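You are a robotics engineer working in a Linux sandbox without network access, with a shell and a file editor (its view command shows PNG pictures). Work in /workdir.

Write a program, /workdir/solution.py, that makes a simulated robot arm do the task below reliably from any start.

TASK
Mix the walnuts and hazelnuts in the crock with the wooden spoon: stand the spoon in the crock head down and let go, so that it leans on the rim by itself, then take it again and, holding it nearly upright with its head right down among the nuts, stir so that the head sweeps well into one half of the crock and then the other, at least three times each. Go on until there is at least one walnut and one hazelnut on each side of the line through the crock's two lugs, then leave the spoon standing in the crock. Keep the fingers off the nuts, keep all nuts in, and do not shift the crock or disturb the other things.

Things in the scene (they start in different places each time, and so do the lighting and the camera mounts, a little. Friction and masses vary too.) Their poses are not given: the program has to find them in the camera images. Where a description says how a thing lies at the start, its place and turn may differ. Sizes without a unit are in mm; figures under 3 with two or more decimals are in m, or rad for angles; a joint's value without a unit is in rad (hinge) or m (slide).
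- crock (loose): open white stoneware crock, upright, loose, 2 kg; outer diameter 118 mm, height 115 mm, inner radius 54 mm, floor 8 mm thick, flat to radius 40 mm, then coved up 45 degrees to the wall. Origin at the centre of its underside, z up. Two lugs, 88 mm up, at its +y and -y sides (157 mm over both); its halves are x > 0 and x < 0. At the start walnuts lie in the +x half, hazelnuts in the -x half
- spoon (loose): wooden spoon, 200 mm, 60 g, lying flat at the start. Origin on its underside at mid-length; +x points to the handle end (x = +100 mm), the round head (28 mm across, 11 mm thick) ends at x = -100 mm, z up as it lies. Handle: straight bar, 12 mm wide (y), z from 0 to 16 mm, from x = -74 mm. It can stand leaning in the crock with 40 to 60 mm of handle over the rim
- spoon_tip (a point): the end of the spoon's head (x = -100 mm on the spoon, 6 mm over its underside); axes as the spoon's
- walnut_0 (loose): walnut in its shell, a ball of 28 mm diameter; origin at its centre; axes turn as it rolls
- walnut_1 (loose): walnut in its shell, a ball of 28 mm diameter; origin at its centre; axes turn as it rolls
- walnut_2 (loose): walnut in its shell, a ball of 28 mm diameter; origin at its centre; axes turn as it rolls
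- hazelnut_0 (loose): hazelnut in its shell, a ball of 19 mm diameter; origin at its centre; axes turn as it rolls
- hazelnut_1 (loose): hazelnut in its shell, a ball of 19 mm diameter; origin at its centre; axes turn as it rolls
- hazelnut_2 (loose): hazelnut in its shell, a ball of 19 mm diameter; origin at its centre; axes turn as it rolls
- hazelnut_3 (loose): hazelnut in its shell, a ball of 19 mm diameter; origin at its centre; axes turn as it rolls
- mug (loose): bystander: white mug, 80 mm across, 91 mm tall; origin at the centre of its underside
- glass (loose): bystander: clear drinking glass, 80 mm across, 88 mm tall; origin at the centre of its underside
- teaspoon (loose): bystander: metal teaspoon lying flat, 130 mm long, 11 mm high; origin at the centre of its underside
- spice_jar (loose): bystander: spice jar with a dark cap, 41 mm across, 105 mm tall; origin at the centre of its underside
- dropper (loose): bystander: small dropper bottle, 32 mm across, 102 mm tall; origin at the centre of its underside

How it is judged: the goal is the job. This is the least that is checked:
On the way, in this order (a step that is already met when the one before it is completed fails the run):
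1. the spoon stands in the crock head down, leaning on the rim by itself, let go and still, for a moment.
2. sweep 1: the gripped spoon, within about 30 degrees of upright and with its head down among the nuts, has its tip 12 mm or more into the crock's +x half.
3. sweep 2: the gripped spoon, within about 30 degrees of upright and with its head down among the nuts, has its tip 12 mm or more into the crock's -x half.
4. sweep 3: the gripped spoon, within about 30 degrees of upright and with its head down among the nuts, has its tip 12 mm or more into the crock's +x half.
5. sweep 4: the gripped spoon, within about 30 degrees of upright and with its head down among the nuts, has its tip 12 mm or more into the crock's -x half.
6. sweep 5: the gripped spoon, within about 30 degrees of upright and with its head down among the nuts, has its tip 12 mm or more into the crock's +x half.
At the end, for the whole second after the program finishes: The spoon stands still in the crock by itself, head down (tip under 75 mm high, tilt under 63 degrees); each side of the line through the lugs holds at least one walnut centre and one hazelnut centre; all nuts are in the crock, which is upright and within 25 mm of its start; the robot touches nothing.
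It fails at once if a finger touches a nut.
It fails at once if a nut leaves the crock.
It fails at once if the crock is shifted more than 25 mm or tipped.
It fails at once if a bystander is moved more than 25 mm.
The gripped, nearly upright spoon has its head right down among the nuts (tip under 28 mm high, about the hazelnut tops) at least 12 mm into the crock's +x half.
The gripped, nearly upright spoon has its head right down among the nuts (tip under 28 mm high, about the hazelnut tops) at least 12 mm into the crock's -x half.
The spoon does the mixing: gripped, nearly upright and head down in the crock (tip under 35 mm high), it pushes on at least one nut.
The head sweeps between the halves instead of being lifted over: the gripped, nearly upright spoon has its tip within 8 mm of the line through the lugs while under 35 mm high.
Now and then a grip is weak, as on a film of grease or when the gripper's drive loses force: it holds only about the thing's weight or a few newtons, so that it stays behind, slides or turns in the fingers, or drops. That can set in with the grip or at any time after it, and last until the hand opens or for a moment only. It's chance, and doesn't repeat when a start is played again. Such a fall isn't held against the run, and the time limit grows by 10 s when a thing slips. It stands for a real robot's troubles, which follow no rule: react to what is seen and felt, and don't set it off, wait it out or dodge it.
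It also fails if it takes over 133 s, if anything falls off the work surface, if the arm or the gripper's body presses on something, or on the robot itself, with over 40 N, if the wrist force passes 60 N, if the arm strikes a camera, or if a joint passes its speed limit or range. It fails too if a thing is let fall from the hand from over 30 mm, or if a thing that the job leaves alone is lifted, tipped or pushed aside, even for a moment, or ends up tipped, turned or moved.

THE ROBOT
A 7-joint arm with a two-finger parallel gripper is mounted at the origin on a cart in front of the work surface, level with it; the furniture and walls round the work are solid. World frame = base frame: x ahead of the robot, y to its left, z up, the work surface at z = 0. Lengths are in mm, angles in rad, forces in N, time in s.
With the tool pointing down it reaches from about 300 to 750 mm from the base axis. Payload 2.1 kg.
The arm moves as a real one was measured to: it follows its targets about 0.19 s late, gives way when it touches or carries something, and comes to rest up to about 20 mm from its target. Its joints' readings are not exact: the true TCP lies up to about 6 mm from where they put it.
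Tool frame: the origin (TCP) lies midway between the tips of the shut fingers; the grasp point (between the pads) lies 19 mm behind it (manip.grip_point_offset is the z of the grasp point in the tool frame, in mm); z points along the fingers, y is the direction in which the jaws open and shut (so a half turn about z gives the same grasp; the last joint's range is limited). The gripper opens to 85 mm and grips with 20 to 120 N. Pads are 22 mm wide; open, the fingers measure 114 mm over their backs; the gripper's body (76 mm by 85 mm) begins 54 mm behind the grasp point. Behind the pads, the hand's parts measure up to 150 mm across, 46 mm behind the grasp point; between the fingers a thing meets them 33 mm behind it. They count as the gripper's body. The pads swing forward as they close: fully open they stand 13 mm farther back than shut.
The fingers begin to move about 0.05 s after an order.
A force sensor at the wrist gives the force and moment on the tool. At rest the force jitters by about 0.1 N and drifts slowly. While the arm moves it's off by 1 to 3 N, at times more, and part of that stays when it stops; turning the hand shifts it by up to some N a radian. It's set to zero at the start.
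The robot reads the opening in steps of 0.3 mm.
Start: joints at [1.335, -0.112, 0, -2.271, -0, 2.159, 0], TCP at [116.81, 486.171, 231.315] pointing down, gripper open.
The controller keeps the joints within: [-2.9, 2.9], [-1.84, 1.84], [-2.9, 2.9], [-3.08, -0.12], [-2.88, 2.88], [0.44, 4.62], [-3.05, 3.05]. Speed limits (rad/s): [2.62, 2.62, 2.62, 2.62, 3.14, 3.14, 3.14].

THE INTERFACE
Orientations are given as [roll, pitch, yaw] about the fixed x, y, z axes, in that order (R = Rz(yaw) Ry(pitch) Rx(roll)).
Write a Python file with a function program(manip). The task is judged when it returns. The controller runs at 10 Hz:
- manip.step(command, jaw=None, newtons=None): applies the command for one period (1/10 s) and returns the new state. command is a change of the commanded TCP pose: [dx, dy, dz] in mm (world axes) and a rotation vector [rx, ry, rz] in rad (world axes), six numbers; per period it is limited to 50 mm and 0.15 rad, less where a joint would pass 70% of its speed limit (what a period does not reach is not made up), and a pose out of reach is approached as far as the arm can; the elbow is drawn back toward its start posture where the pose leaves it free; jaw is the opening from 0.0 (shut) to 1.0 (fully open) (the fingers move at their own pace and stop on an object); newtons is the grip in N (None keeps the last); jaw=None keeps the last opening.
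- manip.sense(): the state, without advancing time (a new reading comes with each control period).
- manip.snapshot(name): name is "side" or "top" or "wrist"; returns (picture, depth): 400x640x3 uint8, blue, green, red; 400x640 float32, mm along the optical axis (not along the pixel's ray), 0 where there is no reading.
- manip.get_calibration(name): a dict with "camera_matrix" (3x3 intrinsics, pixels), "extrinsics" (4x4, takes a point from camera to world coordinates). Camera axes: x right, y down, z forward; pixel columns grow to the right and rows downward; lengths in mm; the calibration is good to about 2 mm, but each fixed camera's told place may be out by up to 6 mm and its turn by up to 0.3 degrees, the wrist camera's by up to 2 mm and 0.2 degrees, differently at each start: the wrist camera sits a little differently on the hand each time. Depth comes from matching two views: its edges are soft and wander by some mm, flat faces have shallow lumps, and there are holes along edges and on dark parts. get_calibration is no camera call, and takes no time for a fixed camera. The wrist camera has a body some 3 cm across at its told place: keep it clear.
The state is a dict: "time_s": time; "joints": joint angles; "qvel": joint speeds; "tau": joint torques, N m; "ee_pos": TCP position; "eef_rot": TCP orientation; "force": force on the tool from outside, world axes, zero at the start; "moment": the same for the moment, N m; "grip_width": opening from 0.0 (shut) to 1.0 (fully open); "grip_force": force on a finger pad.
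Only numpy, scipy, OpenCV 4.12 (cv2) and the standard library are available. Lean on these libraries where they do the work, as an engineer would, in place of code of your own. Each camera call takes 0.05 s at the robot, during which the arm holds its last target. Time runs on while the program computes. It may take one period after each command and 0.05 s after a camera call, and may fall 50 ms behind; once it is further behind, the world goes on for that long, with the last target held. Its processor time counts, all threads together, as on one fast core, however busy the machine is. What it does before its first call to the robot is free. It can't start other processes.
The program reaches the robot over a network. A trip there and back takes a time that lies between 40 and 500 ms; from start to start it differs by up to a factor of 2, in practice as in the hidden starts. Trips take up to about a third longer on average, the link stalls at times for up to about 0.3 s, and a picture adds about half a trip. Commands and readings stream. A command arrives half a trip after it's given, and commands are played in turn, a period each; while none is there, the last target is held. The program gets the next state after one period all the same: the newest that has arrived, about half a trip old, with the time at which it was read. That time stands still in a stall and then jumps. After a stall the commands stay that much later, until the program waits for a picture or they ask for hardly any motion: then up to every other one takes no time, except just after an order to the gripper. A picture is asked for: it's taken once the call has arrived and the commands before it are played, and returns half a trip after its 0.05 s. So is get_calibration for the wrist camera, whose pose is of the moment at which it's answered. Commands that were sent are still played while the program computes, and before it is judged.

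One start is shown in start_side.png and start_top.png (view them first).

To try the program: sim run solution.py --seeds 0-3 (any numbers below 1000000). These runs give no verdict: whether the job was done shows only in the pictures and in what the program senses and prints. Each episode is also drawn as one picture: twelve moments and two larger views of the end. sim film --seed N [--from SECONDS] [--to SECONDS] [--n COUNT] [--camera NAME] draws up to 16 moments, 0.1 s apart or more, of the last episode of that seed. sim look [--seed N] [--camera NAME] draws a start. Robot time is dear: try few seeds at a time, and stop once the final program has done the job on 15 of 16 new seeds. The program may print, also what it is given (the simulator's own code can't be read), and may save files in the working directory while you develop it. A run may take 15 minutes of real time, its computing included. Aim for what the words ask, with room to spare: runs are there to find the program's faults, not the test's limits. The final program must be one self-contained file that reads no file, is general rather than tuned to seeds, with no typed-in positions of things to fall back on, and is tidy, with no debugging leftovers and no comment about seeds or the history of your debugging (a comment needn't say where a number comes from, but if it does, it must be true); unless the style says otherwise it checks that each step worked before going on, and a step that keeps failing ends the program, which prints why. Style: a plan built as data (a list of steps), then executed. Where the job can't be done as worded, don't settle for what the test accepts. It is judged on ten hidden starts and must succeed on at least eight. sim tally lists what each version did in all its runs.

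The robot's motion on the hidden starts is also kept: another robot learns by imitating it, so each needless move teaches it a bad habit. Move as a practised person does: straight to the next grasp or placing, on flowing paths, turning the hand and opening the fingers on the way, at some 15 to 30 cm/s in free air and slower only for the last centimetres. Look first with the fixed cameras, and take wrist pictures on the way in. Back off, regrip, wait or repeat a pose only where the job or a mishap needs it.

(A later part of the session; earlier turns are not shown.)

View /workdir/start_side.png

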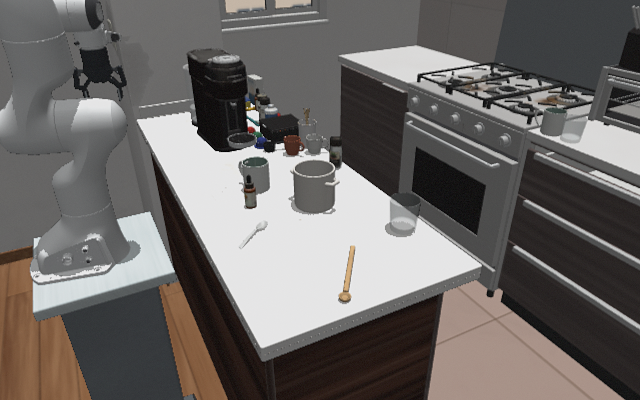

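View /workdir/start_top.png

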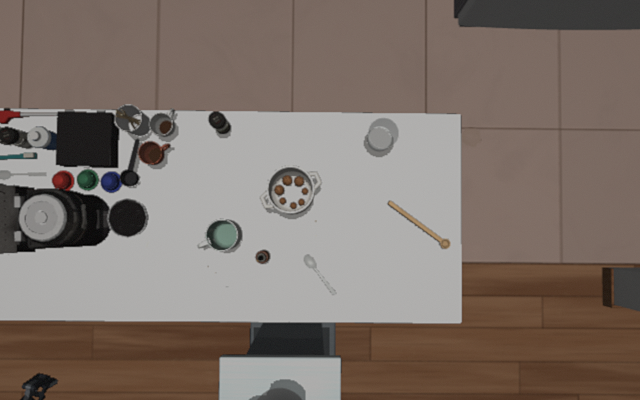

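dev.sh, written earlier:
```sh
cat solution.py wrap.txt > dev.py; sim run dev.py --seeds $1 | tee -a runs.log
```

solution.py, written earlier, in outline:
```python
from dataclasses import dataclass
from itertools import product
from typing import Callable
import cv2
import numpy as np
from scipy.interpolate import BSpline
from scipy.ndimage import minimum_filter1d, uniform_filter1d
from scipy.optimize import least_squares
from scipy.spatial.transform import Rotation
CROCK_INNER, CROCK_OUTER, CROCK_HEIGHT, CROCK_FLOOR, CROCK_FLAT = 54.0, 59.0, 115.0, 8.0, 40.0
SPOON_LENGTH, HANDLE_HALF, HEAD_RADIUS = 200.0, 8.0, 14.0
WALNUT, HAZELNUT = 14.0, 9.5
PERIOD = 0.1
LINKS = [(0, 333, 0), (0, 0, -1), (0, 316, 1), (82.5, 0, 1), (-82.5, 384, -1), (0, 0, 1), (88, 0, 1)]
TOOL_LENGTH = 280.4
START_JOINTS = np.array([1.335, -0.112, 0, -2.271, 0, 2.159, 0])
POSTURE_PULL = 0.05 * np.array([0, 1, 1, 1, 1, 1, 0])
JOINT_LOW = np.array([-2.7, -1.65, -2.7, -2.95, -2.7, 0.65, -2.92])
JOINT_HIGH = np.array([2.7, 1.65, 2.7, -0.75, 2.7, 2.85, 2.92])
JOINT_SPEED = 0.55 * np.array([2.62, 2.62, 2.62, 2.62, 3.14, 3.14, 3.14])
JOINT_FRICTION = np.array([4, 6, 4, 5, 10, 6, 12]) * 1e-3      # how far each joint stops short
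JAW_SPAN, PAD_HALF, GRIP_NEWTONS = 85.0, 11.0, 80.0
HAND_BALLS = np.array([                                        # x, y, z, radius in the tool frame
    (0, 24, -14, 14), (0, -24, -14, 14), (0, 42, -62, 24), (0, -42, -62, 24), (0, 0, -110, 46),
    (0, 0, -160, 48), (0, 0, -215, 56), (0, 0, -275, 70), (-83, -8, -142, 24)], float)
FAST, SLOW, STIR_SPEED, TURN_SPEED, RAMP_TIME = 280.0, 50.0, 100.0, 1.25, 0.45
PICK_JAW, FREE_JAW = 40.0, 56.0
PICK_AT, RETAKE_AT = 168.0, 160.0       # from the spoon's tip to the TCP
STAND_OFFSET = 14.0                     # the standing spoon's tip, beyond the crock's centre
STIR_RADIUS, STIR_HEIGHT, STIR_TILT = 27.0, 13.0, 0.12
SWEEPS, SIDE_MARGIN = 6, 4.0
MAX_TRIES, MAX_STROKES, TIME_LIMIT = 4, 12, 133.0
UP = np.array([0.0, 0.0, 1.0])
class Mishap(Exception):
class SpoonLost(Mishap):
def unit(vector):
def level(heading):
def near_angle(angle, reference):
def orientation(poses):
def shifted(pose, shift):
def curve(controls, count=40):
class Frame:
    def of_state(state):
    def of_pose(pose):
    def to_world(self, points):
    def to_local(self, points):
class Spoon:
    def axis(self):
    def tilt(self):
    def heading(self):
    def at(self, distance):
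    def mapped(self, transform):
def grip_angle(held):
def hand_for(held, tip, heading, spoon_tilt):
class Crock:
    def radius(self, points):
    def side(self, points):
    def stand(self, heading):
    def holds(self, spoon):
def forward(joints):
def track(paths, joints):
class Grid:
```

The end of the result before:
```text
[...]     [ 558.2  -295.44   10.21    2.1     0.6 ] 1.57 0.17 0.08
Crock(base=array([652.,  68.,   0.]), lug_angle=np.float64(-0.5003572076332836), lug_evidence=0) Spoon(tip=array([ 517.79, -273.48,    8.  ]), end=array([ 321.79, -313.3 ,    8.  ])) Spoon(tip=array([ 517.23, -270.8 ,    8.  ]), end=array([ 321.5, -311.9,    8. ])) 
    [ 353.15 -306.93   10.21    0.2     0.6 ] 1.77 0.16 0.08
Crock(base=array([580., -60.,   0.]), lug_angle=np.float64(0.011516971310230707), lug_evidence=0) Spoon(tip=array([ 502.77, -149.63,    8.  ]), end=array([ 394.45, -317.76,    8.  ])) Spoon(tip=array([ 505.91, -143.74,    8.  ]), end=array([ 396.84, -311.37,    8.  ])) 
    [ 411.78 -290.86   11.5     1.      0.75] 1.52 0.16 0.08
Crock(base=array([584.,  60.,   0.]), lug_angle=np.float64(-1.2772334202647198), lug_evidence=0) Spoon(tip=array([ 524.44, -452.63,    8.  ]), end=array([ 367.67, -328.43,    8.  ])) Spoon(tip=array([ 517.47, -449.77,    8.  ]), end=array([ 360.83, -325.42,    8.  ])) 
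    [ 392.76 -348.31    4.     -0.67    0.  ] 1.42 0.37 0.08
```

```bash
cd /workdir; bash dev.sh 0-1
```

```text
seed 0: ran (38.68 s, 1.14 s of it while the program computed)
  peaks (forces smoothed over 0.04 s; joint_speed as a share of its limit): {'wrist_N': 7.54, 'joint_speed': 0.44}
  printed:
    [  0.0 s] survey
    [  0.0 s] pick
    [  0.0 s] grasp [ 592.19 -168.92    7.25    3.32    0.3 ] stand 4.36
    [  9.3 s] carry
    [ 12.4 s] held [-161.6    0.    49.9] seen [-161.5    0.    50.3] Crock(base=array([685.82, -29.26,   4.34]), lug_angle=np.float64(-1.33660355617652), lug_evidence=134)
    [ 12.4 s] stand
    [ 14.1 s] let go [ -6.09 -12.58  13.86] 0.49 F [-0.22 -0.44  1.79]
    [ 16.7 s] stands [ -2.91 -27.61  12.44] 0.61 -1.85 Crock(base=array([688.4 , -37.21,   5.24]), lug_angle=np.float64(-1.4589886097611968), lug_evidence=882)
    [ 16.7 s] retake
    [ 19.0 s] stir
    [ 26.0 s] held [  4.5  -1.  163. ] seen [  8.3  -1.2 161.8] Crock(base=array([686.76, -31.67,   1.39]), lug_angle=np.float64(-1.4589886097611968), lug_evidence=882)
    [ 29.8 s] held [  4.5  -1.  163. ] seen [  8.1  -2.4 161.8] Crock(base=array([686.86, -30.83,   1.45]), lug_angle=np.float64(-1.4589886097611968), lug_evidence=882)
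    [ 32.8 s] held [  4.5  -1.  163. ] seen [  8.3  -2.2 161.6] Crock(base=array([679.59, -24.68,   3.73]), lug_angle=np.float64(-1.4589886097611968), lug_evidence=882)
    [ 32.8 s] leave
    [ 34.5 s] let go [ -5.87 -15.81  12.77] 0.49 F [-0.15 -1.44 -1.19]
    [ 36.3 s] stands [ -5.59 -24.5   12.63] 0.60 -1.82 Crock(base=array([685.95, -32.44,   1.31]), lug_angle=np.float64(-1.4589886097611968), lug_evidence=882)
    [ 37.1 s] stands [ -6.32 -24.74  12.78] 0.60 -1.82 Crock(base=array([683.76, -32.42,   2.77]), lug_angle=np.float64(-1.4589886097611968), lug_evidence=882)
    REC d/r_220602379.pkl
seed 1: ran (36.86 s, 1.97 s of it while the program computed)
  peaks (forces smoothed over 0.04 s; joint_speed as a share of its limit): {'wrist_N': 5.5, 'joint_speed': 0.4}
  printed:
    [  0.0 s] survey
    [  0.0 s] pick
    [  0.0 s] grasp [ 359.77 -293.77   11.5     0.96    0.75] stand 2.01
    [  8.7 s] carry
    [ 11.8 s] held [-116.7    0.   118.2] seen [-121.3    0.7  122.9] Crock(base=array([558.35,  10.77,   1.06]), lug_angle=np.float64(-0.7354496483505161), lug_evidence=455)
    [ 11.8 s] stand
    [ 15.1 s] let go [-3.47 13.63 14.33] 0.50 F [-4.56  5.24  2.69]
    [ 17.1 s] stands [-17.89  36.77  11.48] 0.69 2.03 Crock(base=array([555.01,  15.25,  -0.4 ]), lug_angle=np.float64(-0.7513349813832725), lug_evidence=720)
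    [ 17.1 s] retake
    [ 19.0 s] stir
    [ 25.8 s] held [  0.    2.2 159.3] seen [ -0.4   3.4 158.5] Crock(base=array([551.1 ,   9.58,   1.91]), lug_angle=np.float64(-0.752156009373293), lug_evidence=725)
    [ 29.1 s] held [  0.    2.2 159.3] seen [ -0.1   3.3 158.5] Crock(base=array([551.17,  10.11,   2.21]), lug_angle=np.float64(-0.7548596291534767), lug_evidence=791)
    [ 31.8 s] held [  0.    2.2 159.3] seen [ -0.2   3.7 158.5] Crock(base=array([552.82,  12.14,   0.87]), lug_angle=np.float64(-0.7548596291534767), lug_evidence=791)
    [ 31.8 s] leave
    [ 33.1 s] let go [-8.72  7.92  9.83] 0.48 F [-2.44  0.9  -0.42]
    [ 34.7 s] stands [-18.73  34.8   11.51] 0.67 2.08 Crock(base=array([550.25,   9.92,   0.97]), lug_angle=np.float64(-0.7548596291534767), lug_evidence=791)
    [ 35.3 s] stands [-18.83  34.61  11.38] 0.67 2.08 Crock(base=array([549.96,   9.74,  -0.64]), lug_angle=np.float64(-0.7548596291534767), lug_evidence=791)
    REC d/r_220597286.pkl
seed 0 drawn, picture: /workdir/pics/film_12_0.png
seed 1 drawn, picture: /workdir/pics/film_12_1.png
2 run
```

```bash
cd /workdir; cat > show.py <<'E'
import pickle,sys,numpy as np,cv2
from solution import *
np.set_printoptions(precision=2,suppress=True,linewidth=200)
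def load(f):
    r=pickle.load(open(f,'rb'))
    r['V']=[View(p,d,K,Frame(*c),h and Frame(*h)) for p,d,K,c,h,n in r['views']]
    return r
if __name__=='__main__':
    r=load(sys.argv[1]);ims=[]
    for k,v in enumerate(r['views']):
        im=v[0].copy();im=np.clip(im*1.4,0,255).astype(np.uint8);cv2.putText(im,f'{k} @{v[5]}',(5,25),0,.8,(0,0,255),2);ims.append(im)
    ims=ims[1:]
    while len(ims)%3:ims.append(ims[0]*0)
    cv2.imwrite(sys.argv[2],np.vstack([np.hstack(ims[i:i+3]) for i in range(0,len(ims),3)]))
E
python3 show.py d/r_220602379.pkl m0.png;python3 show.py d/r_220597286.pkl m1.png
```

View /workdir/m0.png

View /workdir/m1.png

View /workdir/pics/film_12_0.png

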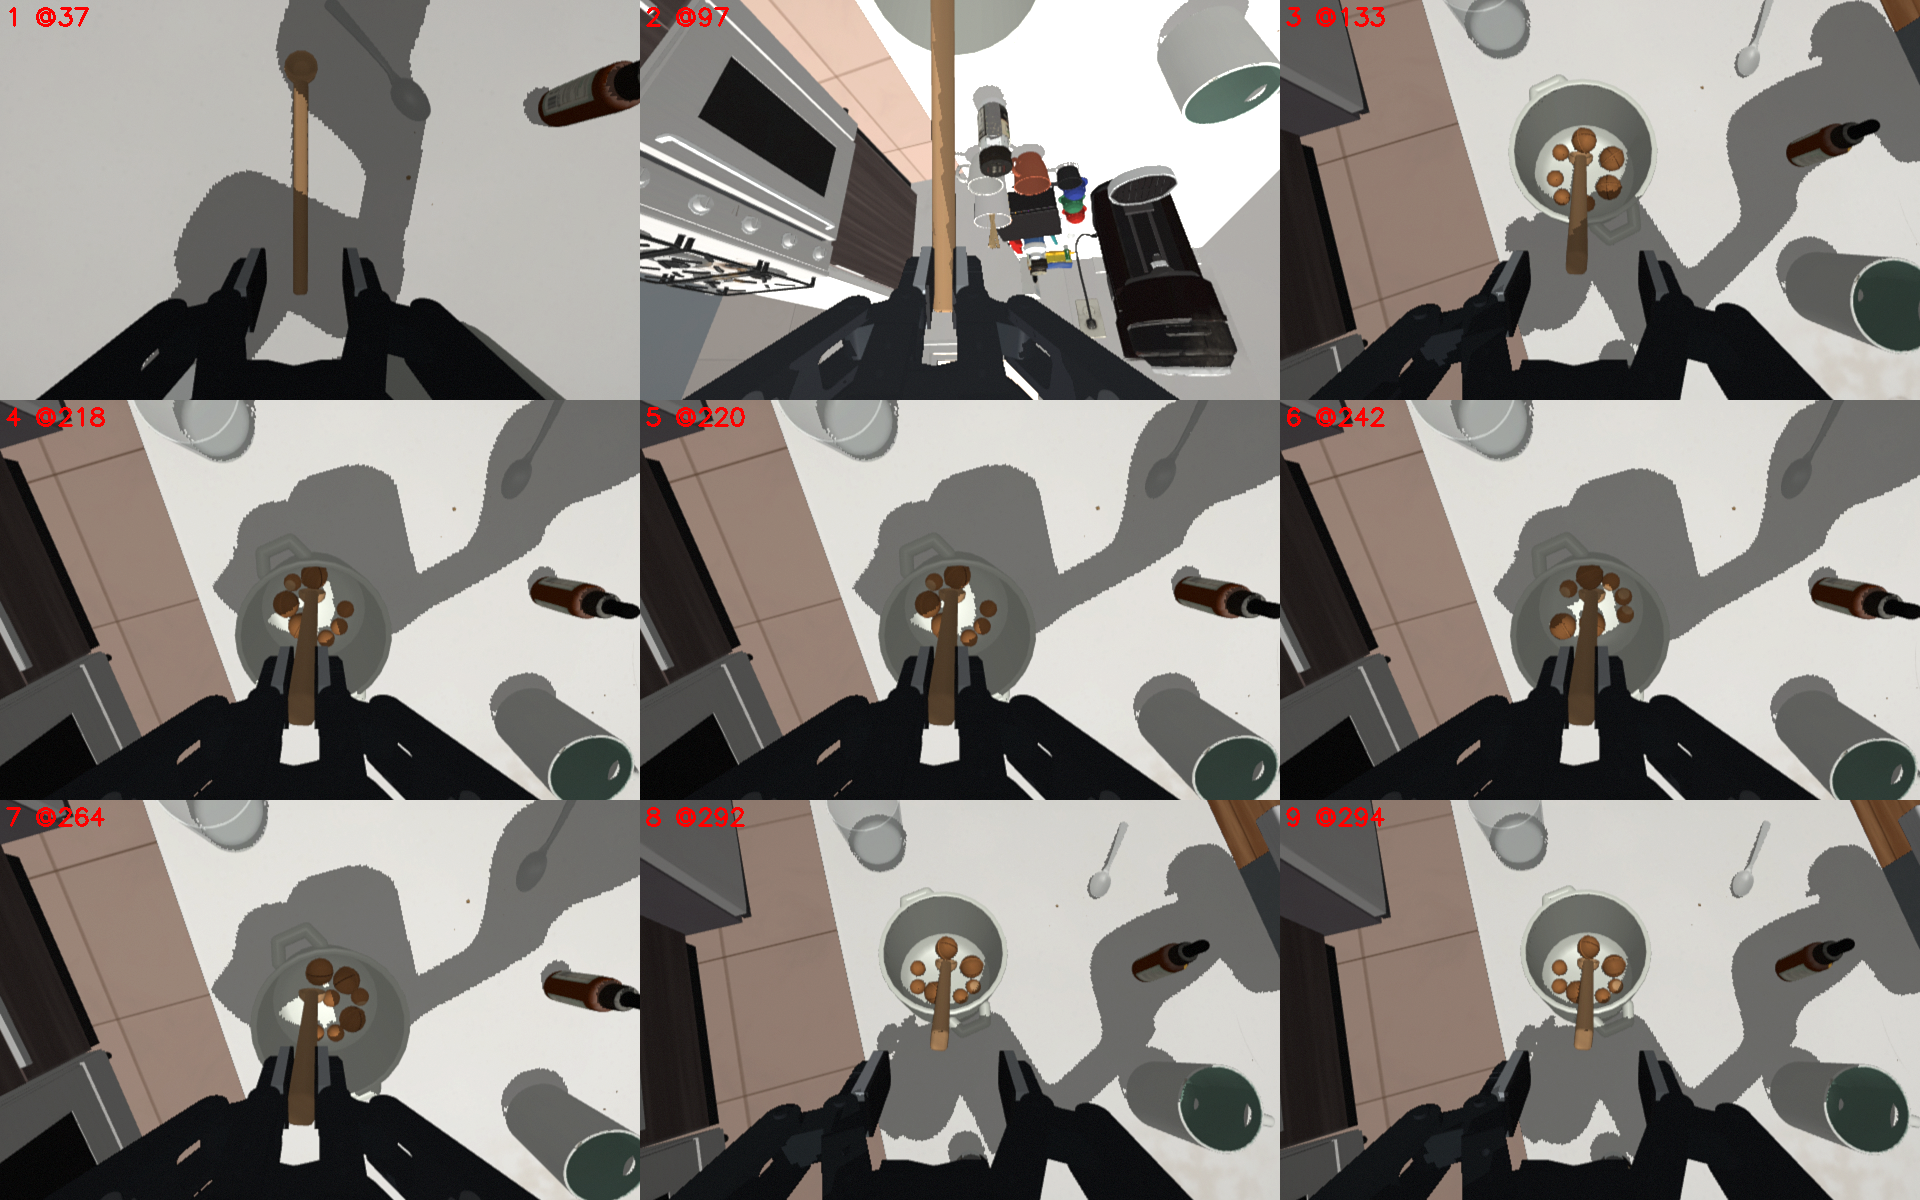

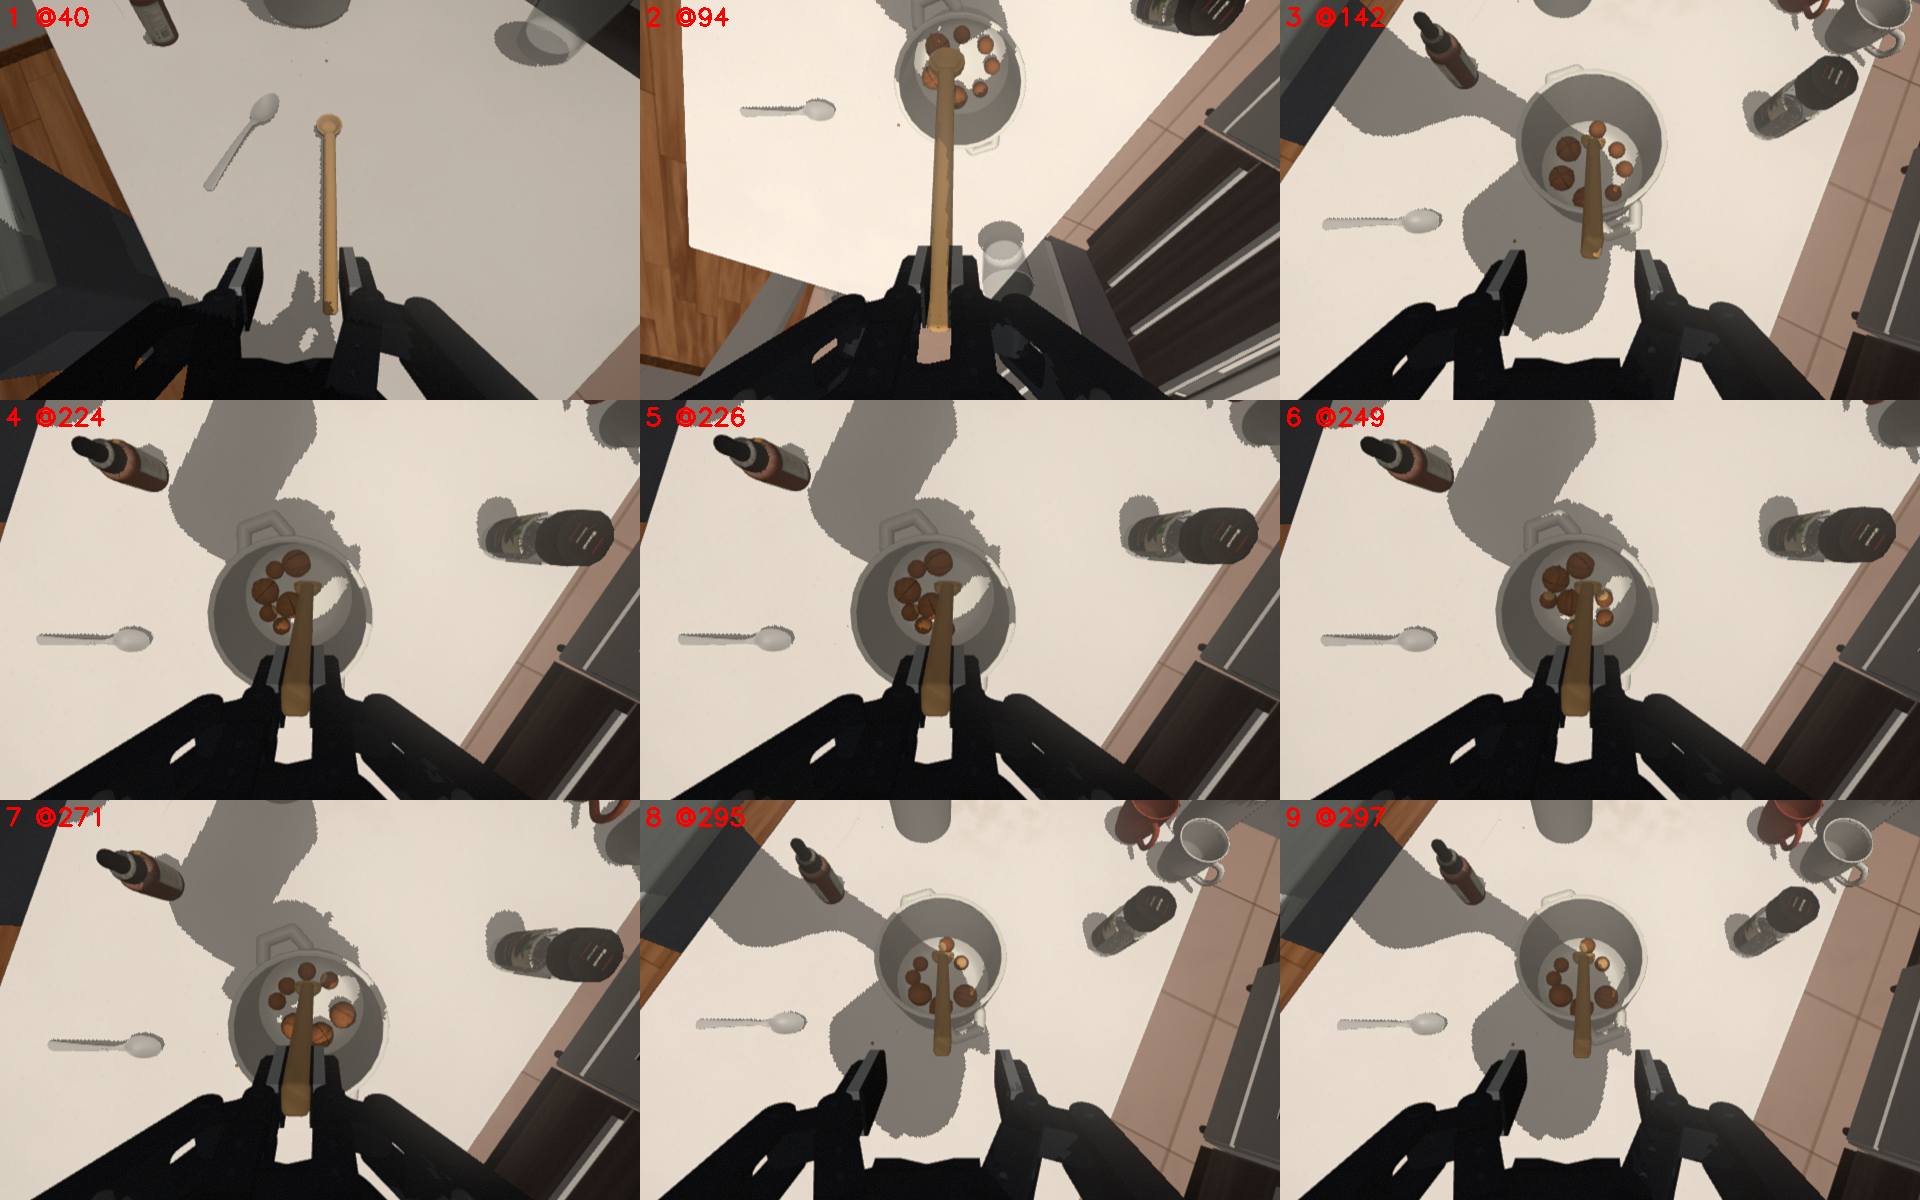

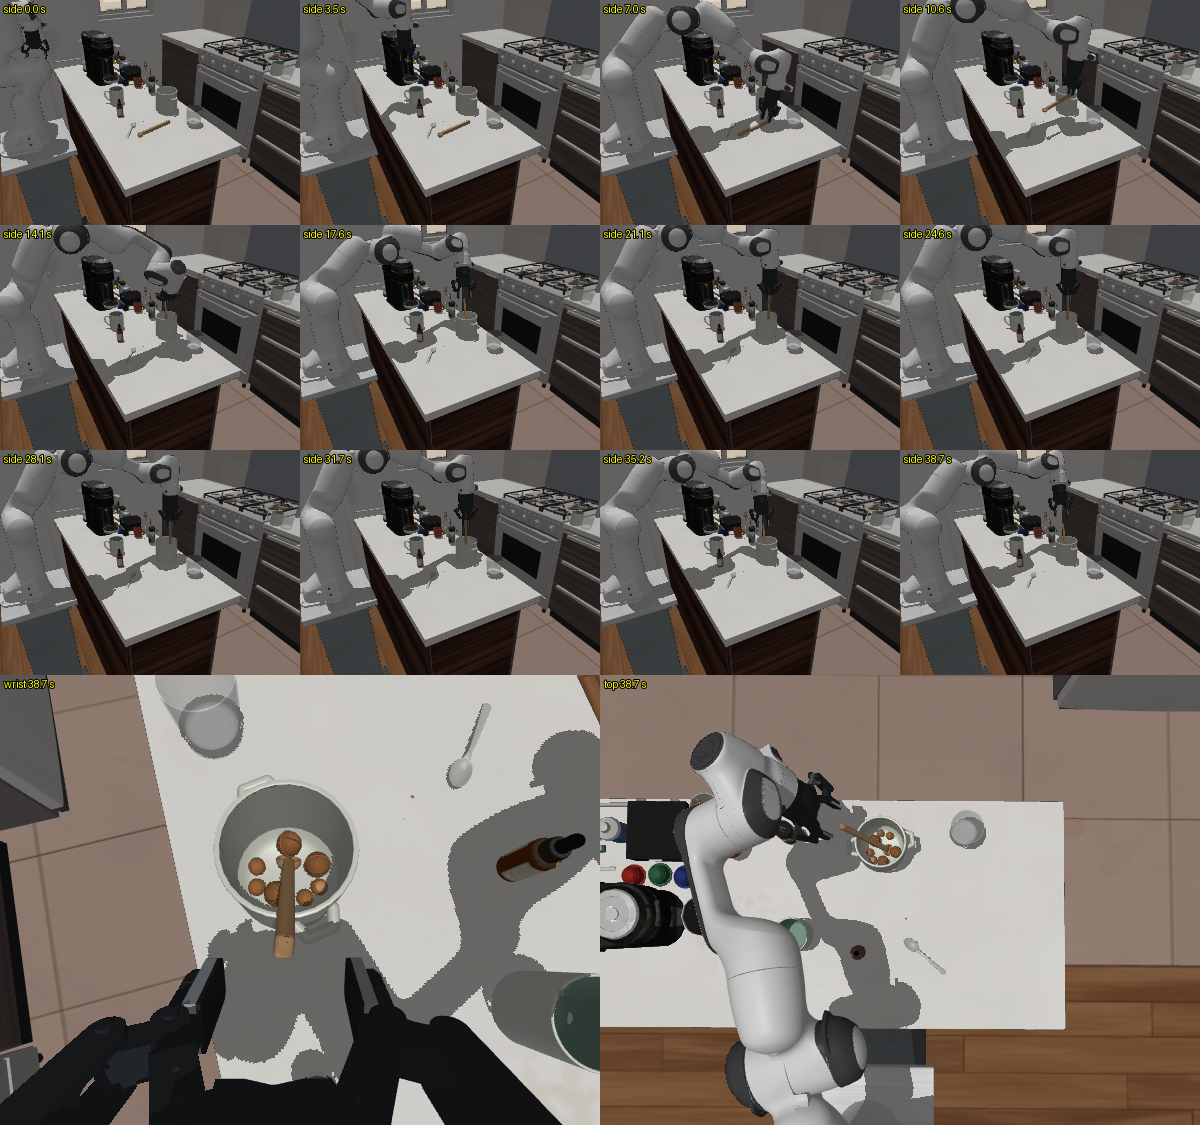

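```bash
cd /workdir; cat > tr.py <<'E'
from show import *
r=pickle.load(open(sys.argv[1],'rb'));a,b=int(sys.argv[2]),int(sys.argv[3])
vs={v[5]:v for v in r['views']}
for i in range(a,min(b,len(r['steps']))):
    c,j,s,p=r['steps'][i]
    if i in vs and vs[i][4]:print('   PIC',vs[i][4][0])
    print(i,'%.2f'%s['time_s'],p,s['ee_pos'].round(1),'qv %.2f'%abs(s['qvel']).max(),'F',s['force'].round(1),'w %.1f %.0f'%(s['grip_width']*85,s['grip_force']))
E
python3 tr.py d/r_220602379.pkl 30 160; python3 tr.py d/r_220602379.pkl 236 275
```

```text
30 4.41 [ 579.07 -106.92  135.17    3.37    0.27] [545.2  37.6 191. ] qv 0.45 F [ 1.5 -0.7 -0.2] w 40.1 0
31 4.52 [ 581.75 -132.27  124.17    3.35    0.28] [551.1  10.4 181.6] qv 0.46 F [ 2.  -1.4 -1. ] w 40.1 0
32 4.61 [ 583.5  -151.25  115.78    3.33    0.29] [555.4 -12.6 173.3] qv 0.46 F [ 2.  -1.3 -0.4] w 40.1 0
33 4.70 [ 584.52 -163.87  110.09    3.32    0.3 ] [559.2 -35.7 164.6] qv 0.45 F [ 1.6 -2.3 -0.3] w 40.1 0
34 4.81 [ 585.03 -170.18  107.25    3.32    0.3 ] [563.1 -62.8 154.1] qv 0.44 F [ 1.8 -2.5 -0.8] w 40.1 0
35 4.92 [ 585.03 -170.18  107.25    3.32    0.3 ] [566.2 -89.5 143.1] qv 0.43 F [ 2.4 -1.8 -0.3] w 40.1 0
36 5.00 [ 585.03 -170.18  107.25    3.32    0.3 ] [ 568.4 -109.4  134.4] qv 0.45 F [ 2.4 -2.5 -0.6] w 40.1 0
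   PIC [ 580.56 -164.21  102.  ]
37 5.83 [ 586.66 -169.89  100.79    3.32    0.3 ] [ 581.7 -162.9  103. ] qv 0.01 F [ 1.9 -2.  -0.8] w 40.1 0
38 5.92 [ 589.65 -169.34   87.82    3.31    0.3 ] [ 581.6 -163.   103. ] qv 0.00 F [ 2.1 -1.9 -0.8] w 40.1 0
39 6.02 [ 593.46 -168.65   68.2     3.31    0.3 ] [ 581.6 -163.2  103. ] qv 0.00 F [ 1.8 -1.8 -0.9] w 40.1 0
40 6.12 [ 596.48 -168.1    47.28    3.31    0.3 ] [ 581.5 -163.3  103. ] qv 0.00 F [ 1.9 -1.9 -0.8] w 40.1 0
41 6.22 [ 597.76 -167.87   34.26    3.31    0.3 ] [ 581.5 -163.3  103. ] qv 0.01 F [ 1.7 -2.  -1. ] w 40.1 0
42 6.32 [ 598.31 -167.77   26.15    3.31    0.3 ] [ 581.9 -163.2  102.4] qv 0.06 F [ 1.6 -2.  -0.4] w 40.1 0
43 6.42 [ 598.56 -167.72   20.89    3.31    0.3 ] [ 582.8 -163.5   98.5] qv 0.15 F [ 1.2 -2.  -0.3] w 40.1 0
44 6.53 [ 598.71 -167.7    16.13    3.31    0.3 ] [ 585.1 -164.7   88.8] qv 0.27 F [ 1.3 -2.7  0.1] w 40.1 0
45 6.62 [ 598.77 -167.69   12.56    3.31    0.3 ] [ 588.2 -165.3   72.1] qv 0.37 F [ 1.5 -2.1 -0.1] w 40.1 0
46 6.72 [ 598.79 -167.68   10.18    3.31    0.3 ] [ 590.  -165.5   52.5] qv 0.37 F [ 2.5 -2.2 -0.8] w 40.1 0
47 6.83 [ 598.79 -167.68    8.99    3.31    0.3 ] [ 591.  -165.8   34.6] qv 0.27 F [ 2.  -2.1 -1.5] w 40.1 0
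48 6.93 [ 598.79 -167.68    8.99    3.31    0.3 ] [ 591.8 -166.2   24.2] qv 0.16 F [ 1.9 -1.9 -1.2] w 40.1 0
49 7.02 [ 598.79 -167.68    8.99    3.31    0.3 ] [ 592.8 -166.5   19.5] qv 0.10 F [ 1.8 -2.  -1.3] w 40.1 0
50 7.13 [ 598.79 -167.68    8.99    3.31    0.3 ] [ 594.1 -166.9   16.4] qv 0.09 F [ 1.6 -1.9 -0.8] w 40.1 0
51 7.22 [ 598.79 -167.68    8.99    3.31    0.3 ] [ 594.7 -167.2   15.3] qv 0.08 F [ 1.8 -1.8 -0.9] w 40.1 0
52 7.33 [ 598.79 -167.68    8.99    3.31    0.3 ] [ 595.1 -167.4   14.1] qv 0.08 F [ 1.9 -2.  -1. ] w 40.1 0
53 7.42 [ 598.79 -167.68    8.99    3.31    0.3 ] [ 595.2 -167.5   13.5] qv 0.07 F [ 1.8 -2.  -1.1] w 40.1 0
54 7.53 [ 598.79 -167.68    8.99    3.31    0.3 ] [ 595.3 -167.5   13.2] qv 0.07 F [ 2.  -2.  -0.9] w 40.1 0
55 7.62 [ 598.79 -167.68    8.99    3.31    0.3 ] [ 595.5 -167.6   13.1] qv 0.06 F [ 2.  -1.9 -0.7] w 40.1 0
56 7.72 [ 598.79 -167.68    8.99    3.31    0.3 ] [ 595.7 -167.7   13. ] qv 0.06 F [ 1.8 -2.  -0.8] w 40.1 0
57 7.81 [ 598.79 -167.68    8.99    3.31    0.3 ] [ 595.8 -167.7   12.9] qv 0.05 F [ 2.1 -2.  -1.1] w 40.1 0
58 7.92 [ 598.79 -167.68    8.99    3.31    0.3 ] [ 595.9 -167.7   12.7] qv 0.05 F [ 2.  -1.5 -0.8] w 40.1 0
59 8.03 [ 598.79 -167.68    8.99    3.31    0.3 ] [ 596.  -167.8   12.6] qv 0.05 F [ 1.9 -2.1 -0.9] w 40.1 0
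60 8.13 [ 598.79 -167.68    8.99    3.31    0.3 ] [ 596.1 -167.9   12.4] qv 0.05 F [ 2.2 -2.  -1.1] w 40.1 0
61 8.22 [ 598.79 -167.68    8.99    3.31    0.3 ] [ 596.6 -167.9   12.2] qv 0.05 F [ 1.9 -2.  -0.5] w 40.1 0
62 8.33 [ 598.79 -167.68    8.99    3.31    0.3 ] [ 597.5 -167.9   11.8] qv 0.05 F [ 2.  -2.5 -0.6] w 40.1 0
63 8.43 [ 598.79 -167.68    8.99    3.31    0.3 ] [ 598.1 -167.9   11.4] qv 0.04 F [ 1.9 -2.1 -0.7] w 40.1 0
64 8.52 [ 598.79 -167.68    8.99    3.31    0.3 ] [ 598.5 -167.9   10.9] qv 0.04 F [ 1.7 -2.  -0.9] w 40.1 0
65 8.62 [ 598.79 -167.68    8.99    3.31    0.3 ] [ 598.8 -168.    10.4] qv 0.04 F [ 1.9 -2.3 -0.9] w 40.1 0
66 8.73 [ 598.79 -167.68    8.99    3.31    0.3 ] [ 599. -168.   10.] qv 0.04 F [ 2.1 -2.  -0.6] w 40.1 0
67 8.83 [ 598.79 -167.68    8.99    3.31    0.3 ] [ 599.1 -168.     9.8] qv 0.03 F [ 1.8 -2.1 -0.7] w 40.1 0
68 8.93 [ 598.79 -167.68    8.99    3.31    0.3 ] [ 599.2 -168.     9.7] qv 0.03 F [ 1.8 -2.  -0.5] w 40.1 0
69 9.02 [ 598.79 -167.68    8.99    3.31    0.3 ] [ 599.2 -168.     9.5] qv 0.03 F [ 1.9 -2.  -0.6] w 35.3 0
70 9.12 [ 598.79 -167.68    8.99    3.31    0.3 ] [ 599.3 -168.     9.4] qv 0.03 F [ 1.8 -1.9 -0.6] w 19.3 0
71 9.22 [ 598.79 -167.68    8.99    3.31    0.3 ] [ 599.9 -168.4    9.8] qv 0.04 F [ 1.9 -2.5 -0.6] w 9.2 80
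72 9.32 [ 598.79 -167.68    8.99    3.31    0.3 ] [ 600.1 -168.4    9.7] qv 0.03 F [ 1.9 -1.9 -0.9] w 9.2 80
73 9.43 [ 598.8  -167.66   15.86    3.31    0.3 ] [ 600.1 -168.4    9.6] qv 0.02 F [ 1.3 -1.9  1.3] w 9.2 81
74 9.53 [ 598.85 -167.59   29.61    3.31    0.3 ] [ 600.1 -168.4    9.6] qv 0.02 F [ 1.2 -1.7  1.6] w 9.2 81
75 9.63 [ 598.99 -167.33   50.22    3.32    0.29] [ 600.2 -168.5    9.6] qv 0.02 F [ 1.1 -1.6  1.7] w 9.2 81
76 9.72 [ 599.35 -166.69   77.7     3.32    0.28] [ 600.3 -168.5    9.6] qv 0.02 F [ 0.8 -1.7  1.7] w 9.2 81
77 9.82 [ 599.9  -165.72  105.17    3.34    0.26] [ 600.4 -168.6    9.6] qv 0.02 F [ 1.3 -2.   1. ] w 9.2 81
78 9.93 [ 600.64 -164.41  132.62    3.35    0.24] [ 600.8 -168.7    9.9] qv 0.02 F [ 1.9 -2.  -1.4] w 9.2 81
79 10.03 [ 601.57 -162.76  160.04    3.38    0.21] [ 602.8 -169.3   12.6] qv 0.08 F [ 1.8 -1.5 -3.3] w 9.2 81
80 10.12 [ 602.71 -160.75  187.43    3.4     0.17] [ 604.4 -169.7   20.9] qv 0.21 F [ 2.6 -2.1 -3.4] w 9.2 80
81 10.22 [ 604.04 -158.39  214.79    3.43    0.12] [ 606.5 -169.8   39.2] qv 0.38 F [ 1.1 -1.8 -2.9] w 9.2 80
82 10.33 [ 605.99 -154.95  241.98    3.47    0.07] [ 611.  -169.4   70.9] qv 0.49 F [ 2.5 -2.2 -2.7] w 9.2 80
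83 10.41 [ 609.81 -148.17  268.3     3.52    0.01] [ 614.3 -168.9   94.5] qv 0.53 F [ 1.4 -1.5 -1. ] w 9.2 80
84 10.53 [ 616.45 -136.43  292.13    3.6    -0.07] [ 618.5 -168.   131.5] qv 0.56 F [ 2.4 -2.3 -0.3] w 9.2 80
85 10.63 [ 626.02 -119.49  309.21    3.68   -0.16] [ 620.7 -167.   163.8] qv 0.57 F [ 3.  -3.  -0.6] w 9.2 80
86 10.72 [637.14 -99.8  317.39   3.77  -0.24] [ 622.1 -166.1  189.6] qv 0.57 F [ 2.6 -2.4 -0.7] w 9.2 80
87 10.82 [649.43 -78.05 318.61   3.87  -0.32] [ 622.9 -163.1  217.1] qv 0.56 F [ 1.9 -2.9 -1.2] w 9.2 80
88 10.93 [661.93 -55.92 316.42   3.96  -0.4 ] [ 624.2 -157.5  244.6] qv 0.59 F [ 2.1 -2.7 -1. ] w 9.2 80
89 11.03 [673.93 -34.68 312.96   4.05  -0.48] [ 628.3 -148.7  271.4] qv 0.79 F [ 2.  -2.6  0.7] w 9.2 80
90 11.13 [685.34 -14.46 308.11   4.14  -0.56] [ 635.2 -133.6  296.8] qv 0.99 F [ 1.3 -2.3  1.2] w 9.2 80
91 11.22 [696.1    4.58 301.7    4.23  -0.65] [ 642.  -116.6  312.4] qv 1.10 F [ 1.3 -1.   1.6] w 9.2 80
92 11.32 [703.68  17.99 295.73   4.3   -0.71] [650.  -94.7 320.7] qv 1.20 F [-0.2 -1.4  1.7] w 9.2 80
93 11.42 [708.48  26.49 291.16   4.34  -0.75] [658.  -73.3 320.3] qv 1.28 F [ 1.2 -1.9  0. ] w 9.2 80
94 11.53 [710.8   30.6  288.69   4.36  -0.77] [667.2 -46.2 314.4] qv 1.34 F [ 0.4 -0.8  0.5] w 9.2 80
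95 11.62 [710.8   30.6  288.69   4.36  -0.77] [674.1 -26.4 308.4] qv 1.37 F [ 0.4 -0.8  1.7] w 9.2 80
96 11.72 [710.8   30.6  288.69   4.36  -0.77] [682.   -7.4 300.8] qv 1.27 F [ 0.3 -0.8  1.9] w 9.2 80
   PIC [712.23  26.98 276.92]
97 12.59 [710.57  30.84 282.46   4.36  -0.77] [713.2  27.8 279.4] qv 0.00 F [-0.  -0.3  1.2] w 9.2 80
98 12.70 [710.15  31.28 269.98   4.36  -0.77] [713.2  27.9 279.4] qv 0.00 F [ 0.3 -0.4  1.2] w 9.2 80
99 12.78 [709.61  31.85 251.26   4.36  -0.77] [713.1  27.9 279.4] qv 0.00 F [ 0.1 -0.5  1.4] w 9.2 80
100 12.90 [709.05  32.44 226.29   4.36  -0.77] [713.1  27.9 279.4] qv 0.00 F [ 0.2 -0.3  1.4] w 9.2 80
101 13.00 [708.71  32.8  204.35   4.36  -0.77] [713.1  27.9 279.4] qv 0.01 F [ 0.3 -0.6  1.2] w 9.2 80
102 13.11 [708.57  32.95 189.86   4.36  -0.77] [713.4  28.4 278.9] qv 0.06 F [ 0.2 -0.2  1.7] w 9.2 80
103 13.20 [708.51  33.01 180.84   4.36  -0.77] [713.   29.1 275.6] qv 0.13 F [ 0.2 -0.5  2.8] w 9.2 80
104 13.30 [708.49  33.03 175.09   4.36  -0.77] [711.2  30.  265.2] qv 0.23 F [ 0.5 -0.7  2. ] w 9.2 80
105 13.40 [708.48  33.04 170.22   4.36  -0.77] [710.   30.3 246.9] qv 0.31 F [ 0.1 -0.6  2. ] w 9.2 80
106 13.50 [708.48  33.05 166.87   4.36  -0.77] [708.7  31.  223.4] qv 0.32 F [-0.3 -0.4  1. ] w 9.2 80
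107 13.60 [708.56  33.28 164.89   4.36  -0.77] [707.4  32.1 200.8] qv 0.27 F [-0.2 -0.4 -0.2] w 9.2 80
108 13.69 [708.89  34.2  164.36   4.36  -0.77] [706.8  32.9 185.2] qv 0.20 F [ 0.2 -0.1  0.3] w 9.2 80
109 13.80 [708.89  34.2  164.36   4.36  -0.77] [706.8  33.3 174.7] qv 0.11 F [-0.3 -1.   1. ] w 9.2 80
110 13.91 [708.89  34.2  164.36   4.36  -0.77] [707.4  33.2 170.3] qv 0.06 F [-0.1 -0.6  1.4] w 9.2 80
111 14.00 [708.89  34.2  164.36   4.36  -0.77] [707.7  33.1 168.6] qv 0.04 F [ 0.  -0.3  1.6] w 9.2 80
112 14.10 [708.89  34.2  164.36   4.36  -0.77] [707.9  33.  167.3] qv 0.03 F [-0.2 -0.4  1.8] w 9.2 80
113 14.20 [708.89  34.2  164.36   4.36  -0.77] [708.   33.3 166.3] qv 0.03 F [ 0.1 -0.5  1.4] w 9.2 80
114 14.30 [708.89  34.2  164.36   4.36  -0.77] [708.3  33.9 166. ] qv 0.02 F [ 0.  -0.4  1.6] w 9.2 80
115 14.40 [708.89  34.2  164.36   4.36  -0.77] [708.6  34.6 166.2] qv 0.02 F [ 0.2 -0.8  1.3] w 9.2 80
116 14.50 [708.89  34.2  164.36   4.36  -0.77] [708.8  35.  166.4] qv 0.02 F [ 0.  -0.4  1.5] w 9.2 80
117 14.60 [708.94  34.36 164.86   4.36  -0.74] [708.9  35.2 166.6] qv 0.03 F [-0.  -0.4  2. ] w 15.3 0
118 14.69 [709.04  34.69 165.87   4.36  -0.68] [709.1  35.2 167. ] qv 0.03 F [-0.  -0.7  1.9] w 28.7 0
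119 14.80 [709.18  35.18 167.39   4.36  -0.59] [709.3  35.2 167.5] qv 0.02 F [-0.1 -0.8  1.9] w 44.8 0
120 14.90 [709.37  35.83 169.4    4.36  -0.48] [709.5  35.2 167.9] qv 0.03 F [-0.2 -0.8  1.9] w 55.9 0
121 15.00 [709.56  36.48 171.42   4.36  -0.36] [709.6  35.2 168.2] qv 0.02 F [-0.1 -0.7  1.8] w 55.9 0
122 15.10 [709.75  37.13 173.44   4.36  -0.25] [709.4  33.9 166.9] qv 0.27 F [-0.  -0.2  2.2] w 55.9 0
123 15.20 [709.94  37.79 175.46   4.36  -0.13] [708.8  31.1 164.6] qv 0.57 F [-0.4 -1.7  1. ] w 55.9 0
124 15.28 [710.14  38.44 177.47   4.36  -0.01] [709.3  29.7 164.8] qv 0.82 F [-0.  -1.2  0.8] w 55.9 0
125 15.40 [710.33  39.09 179.49   4.36   0.1 ] [709.9  29.7 168.5] qv 1.17 F [-0.  -1.5  1.5] w 55.9 0
126 15.51 [710.52  39.74 181.51   4.36   0.22] [711.8  32.8 173.7] qv 1.26 F [ 0.4 -1.2  1.7] w 55.9 0
127 15.60 [710.71  40.4  183.53   4.36   0.33] [711.5  38.  177.2] qv 1.25 F [ 0.7 -0.7  1.9] w 55.9 0
128 15.70 [710.84  40.86 184.96   4.36   0.42] [708.1  42.7 179.6] qv 1.18 F [0.2 0.3 1.2] w 55.9 0
129 15.79 [710.92  41.13 185.8    4.36   0.46] [704.1  44.4 182.1] qv 1.09 F [0.8 0.6 0.5] w 55.9 0
130 15.90 [710.96  41.26 186.19   4.36   0.49] [700.9  44.  185.2] qv 0.96 F [0.4 0.2 0.2] w 55.9 0
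131 16.00 [710.96  41.26 186.19   4.36   0.49] [699.1  42.6 187.8] qv 0.94 F [0.1 0.  0.6] w 55.9 0
132 16.10 [710.96  41.26 186.19   4.36   0.49] [698.3  41.2 190.3] qv 0.99 F [ 0.6 -0.  -0.1] w 55.9 0
   PIC [711.79  42.38 188.46]
133 16.94 [711.38  39.57 181.75   4.37   0.51] [712.8  42.  190.8] qv 0.02 F [-0.  -0.5 -1.2] w 55.9 0
134 17.04 [711.93  36.62 174.34   4.39   0.54] [713.   42.1 191.2] qv 0.01 F [-0.1 -0.7 -0.9] w 55.9 0
135 17.14 [712.25  33.07 166.18   4.41   0.57] [713.   42.1 191.2] qv 0.01 F [ 0.2 -0.2 -1.1] w 55.9 0
136 17.24 [712.2   29.67 159.13   4.42   0.6 ] [713.1  42.1 191. ] qv 0.00 F [ 0.3 -0.4 -1.1] w 55.9 0
137 17.35 [711.93  27.27 154.65   4.43   0.61] [713.   42.  190.7] qv 0.03 F [ 0.2 -0.5 -1.1] w 55.9 0
138 17.44 [711.59  25.46 151.57   4.43   0.61] [712.6  40.6 189.5] qv 0.13 F [-0.1 -0.9 -1. ] w 55.9 0
139 17.54 [711.29  24.2  149.57   4.43   0.61] [712.6  38.  185.2] qv 0.19 F [ 0.3 -0.1 -0.7] w 55.9 0
140 17.64 [711.11  23.55 148.58   4.43   0.61] [712.   35.5 177.2] qv 0.20 F [ 0.6  0.  -1.3] w 55.9 0
141 17.74 [711.11  23.55 148.58   4.43   0.61] [710.5  33.5 167.3] qv 0.19 F [-0.6 -0.4 -1.4] w 55.9 0
142 17.83 [711.11  23.55 148.58   4.43   0.61] [709.   31.7 158.9] qv 0.16 F [-0.1  0.1 -1.9] w 55.9 0
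143 17.94 [711.11  23.55 148.58   4.43   0.61] [708.6  29.6 151.9] qv 0.09 F [-0.1 -0.1 -1.7] w 55.9 0
144 18.03 [711.11  23.55 148.58   4.43   0.61] [709.1  27.8 149.2] qv 0.06 F [-0.1 -0.4 -1.7] w 55.9 0
145 18.14 [711.11  23.55 148.58   4.43   0.61] [710.   25.7 149. ] qv 0.04 F [-0.4 -0.6 -1.2] w 55.9 0
146 18.25 [711.11  23.55 148.58   4.43   0.61] [710.8  24.1 149.6] qv 0.03 F [-0.5 -0.8 -1.3] w 55.9 0
147 18.34 [711.11  23.55 148.58   4.43   0.61] [711.1  23.4 150.1] qv 0.03 F [-0.1 -0.9 -1.4] w 55.9 0
148 18.44 [711.11  23.55 148.58   4.43   0.61] [711.3  23.2 150.6] qv 0.03 F [-0.  -0.5 -1.5] w 55.9 0
149 18.54 [711.11  23.55 148.58   4.43   0.61] [711.4  23.3 151. ] qv 0.03 F [-0.1 -0.6 -1.3] w 55.9 0
150 18.65 [711.11  23.55 148.58   4.43   0.61] [711.5  23.3 151.5] qv 0.03 F [-0.1 -0.4 -1.9] w 49.1 0
151 18.74 [711.11  23.55 148.58   4.43   0.61] [711.6  23.1 151.8] qv 0.02 F [-0.2 -0.7 -1.5] w 35.3 0
152 18.84 [711.11  23.55 148.58   4.43   0.61] [711.7  22.8 152.2] qv 0.02 F [-0.4 -0.4 -1.8] w 20.3 0
153 18.93 [711.11  23.55 148.58   4.43   0.61] [712.   22.5 152.7] qv 0.03 F [-0.2 -0.5 -1.7] w 11.1 78
154 19.04 [711.11  23.55 148.58   4.43   0.61] [712.1  22.4 152.8] qv 0.01 F [-0.2 -0.6 -2.2] w 11.1 78
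155 19.14 [710.51  21.36 149.55   4.43   0.6 ] [712.2  22.4 152.8] qv 0.01 F [-0.2 -0.6 -2.2] w 11.1 78
156 19.25 [709.3   16.98 151.49   4.43   0.57] [712.3  22.3 152.8] qv 0.01 F [-0.1 -0.3 -2.1] w 11.1 78
157 19.33 [707.48  10.42 154.4    4.43   0.52] [712.4  22.2 152.8] qv 0.01 F [-0.3 -0.3 -2.6] w 11.1 78
158 19.44 [705.07   1.66 158.28   4.43   0.46] [712.6  22.1 152.8] qv 0.01 F [-0.1 -0.2 -2.3] w 11.1 78
159 19.54 [702.65  -7.09 162.16   4.43   0.4 ] [712.7  22.  152.9] qv 0.02 F [-0.2 -0.5 -2.1] w 11.1 78
236 28.57 [673.71 -33.33 176.71   4.43   0.12] [699.8  -3.2 178.9] qv 0.36 F [ 0.  -4.3 -0.5] w 11.1 79
237 28.67 [680.93 -32.85 176.71   4.43   0.12] [694.8  -3.4 180. ] qv 0.41 F [ 0.3 -1.9 -0.8] w 11.1 78
238 28.77 [685.62 -31.59 176.71   4.43   0.12] [688.7  -4.6 180.8] qv 0.40 F [ 0.3 -0.5 -1. ] w 11.1 78
239 28.87 [687.97 -30.96 176.71   4.43   0.12] [682.7  -9.6 181.2] qv 0.32 F [-0.4  0.5 -0.8] w 11.1 78
240 28.97 [687.97 -30.96 176.71   4.43   0.12] [677.4 -18.1 181.3] qv 0.20 F [ 0.2  0.9 -0.4] w 11.1 78
241 29.07 [687.97 -30.96 176.71   4.43   0.12] [674.8 -29.4 181.3] qv 0.13 F [-0.  -0.4 -0.8] w 11.1 78
   PIC [685.7  -38.4  178.41]
242 29.98 [685.62 -31.67 176.76   4.43   0.12] [686.2 -38.4 178.9] qv 0.00 F [ 0.   0.5 -0.8] w 11.1 78
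243 30.07 [680.91 -33.09 176.77   4.43   0.12] [686.3 -38.4 178.9] qv 0.00 F [ 0.1  0.2 -0.8] w 11.1 78
244 30.15 [673.67 -33.5  176.77   4.43   0.12] [686.3 -38.4 179. ] qv 0.00 F [-0.1 -0.1 -0.8] w 11.1 78
245 30.15 [667.3  -26.59 176.77   4.43   0.12] [686.3 -38.4 179. ] qv 0.00 F [-0.1 -0.1 -0.8] w 11.1 78
246 30.38 [665.45 -16.99 176.77   4.43   0.12] [686.3 -38.4 179. ] qv 0.00 F [ 0.1  0.2 -0.9] w 11.1 78
247 30.48 [667.14  -7.37 176.77   4.43   0.12] [686.3 -38.4 179. ] qv 0.00 F [-0.1  0.1 -1.1] w 11.1 78
248 30.58 [672.18   1.01 176.77   4.43   0.12] [686.3 -38.4 178.9] qv 0.00 F [-0.1  0.  -1.1] w 11.1 78
249 30.68 [679.9    7.   176.77   4.43   0.12] [686.3 -38.4 179. ] qv 0.00 F [ 0.1  0.  -1. ] w 11.1 78
250 30.78 [689.3    9.71 176.77   4.43   0.12] [686.1 -38.4 179. ] qv 0.04 F [ 0.6  0.5 -0.7] w 11.1 78
251 30.88 [699.03   8.87 176.77   4.43   0.12] [683.7 -38.3 178.9] qv 0.14 F [ 0.3 -0.4 -0.9] w 11.1 78
252 30.98 [707.81   4.59 176.77   4.43   0.12] [679.5 -35.4 179.2] qv 0.18 F [-0.3 -1.2 -0.8] w 11.1 78
253 31.07 [714.49  -2.55 176.77   4.43   0.12] [676.1 -26.4 180. ] qv 0.13 F [-0.7 -0.9 -0.8] w 11.1 78
254 31.18 [718.03 -11.67 176.77   4.43   0.12] [675.2 -13.4 180.3] qv 0.17 F [ 0.7  0.3 -0.3] w 11.1 78
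255 31.27 [718.05 -21.44 176.77   4.43   0.12] [676.8  -2.  181.5] qv 0.12 F [ 1.4  0.3 -0.3] w 11.1 78
256 31.38 [714.56 -30.57 176.77   4.43   0.12] [678.6   6.7 182.4] qv 0.14 F [-0.7  0.7 -0.9] w 11.1 78
257 31.48 [708.04 -37.86 176.77   4.43   0.12] [682.5  10.5 182.1] qv 0.31 F [-0.6  0.9 -0.6] w 11.1 78
258 31.57 [699.01 -39.86 176.77   4.43   0.12] [689.5  10.2 181.8] qv 0.42 F [-0.7  0.3 -0.6] w 11.1 78
259 31.68 [693.07 -35.56 176.77   4.43   0.12] [698.1   6.1 181. ] qv 0.44 F [ 0.1  1.2 -0.8] w 11.1 78
260 31.78 [689.73 -31.94 176.77   4.43   0.12] [705.4  -1.8 180. ] qv 0.37 F [ 0.6  1.2 -0.9] w 11.1 78
261 31.88 [688.07 -30.13 176.77   4.43   0.12] [710.5 -11.2 178.8] qv 0.24 F [-0.5  1.4 -0.6] w 11.1 78
262 31.98 [688.07 -30.13 176.77   4.43   0.12] [713.4 -21.9 177.4] qv 0.14 F [ 0.3  0.5 -1. ] w 11.1 78
263 32.08 [688.07 -30.13 176.77   4.43   0.12] [713.5 -32.5 177.3] qv 0.12 F [ 0.2  0.3 -0.5] w 11.1 78
   PIC [695.28 -30.11 181.48]
264 32.98 [683.31 -26.1  177.22   4.43   0.12] [694.6 -30.1 180.9] qv 0.01 F [-0.1  0.  -0.6] w 11.1 78
265 33.08 [682.55 -17.92 176.02   4.43   0.16] [694.5 -30.1 180.6] qv 0.01 F [ 0.2 -0.1 -0.6] w 11.1 78
266 33.17 [686.16  -5.46 172.22   4.43   0.24] [694.5 -30.1 180.5] qv 0.00 F [ 0.1 -0.1 -0.7] w 11.1 78
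267 33.26 [690.23   8.55 167.94   4.43   0.34] [694.5 -30.1 180.5] qv 0.00 F [ 0.1 -0.  -0.7] w 11.1 78
268 33.38 [692.8   17.42 165.24   4.43   0.4 ] [694.4 -30.1 180.5] qv 0.03 F [ 0.2  0.1 -0.8] w 11.1 78
269 33.48 [694.33  22.71 163.63   4.43   0.43] [693.1 -29.  180.2] qv 0.10 F [ 0.1 -0.4 -0.7] w 11.1 78
270 33.56 [695.69  27.41 162.19   4.43   0.46] [692.1 -26.1 179.7] qv 0.25 F [ 0.3 -1.9 -0.5] w 11.1 78
271 33.67 [696.59  30.5  161.25   4.43   0.48] [688.4 -18.8 178.5] qv 0.55 F [ 0.4 -2.1  0.2] w 11.1 78
272 33.77 [697.19  32.56 160.62   4.43   0.5 ] [683.9  -6.2 176.4] qv 0.58 F [ 0.6 -1.4 -0.5] w 11.1 78
273 33.88 [697.48  33.58 160.31   4.43   0.51] [683.7  10.4 172.9] qv 0.52 F [ 0.7 -0.1 -0.6] w 11.1 78
274 33.98 [697.48  33.58 160.31   4.43   0.51] [685.4  25.2 167.8] qv 0.47 F [ 0.1  0.4 -0.4] w 11.1 78
```

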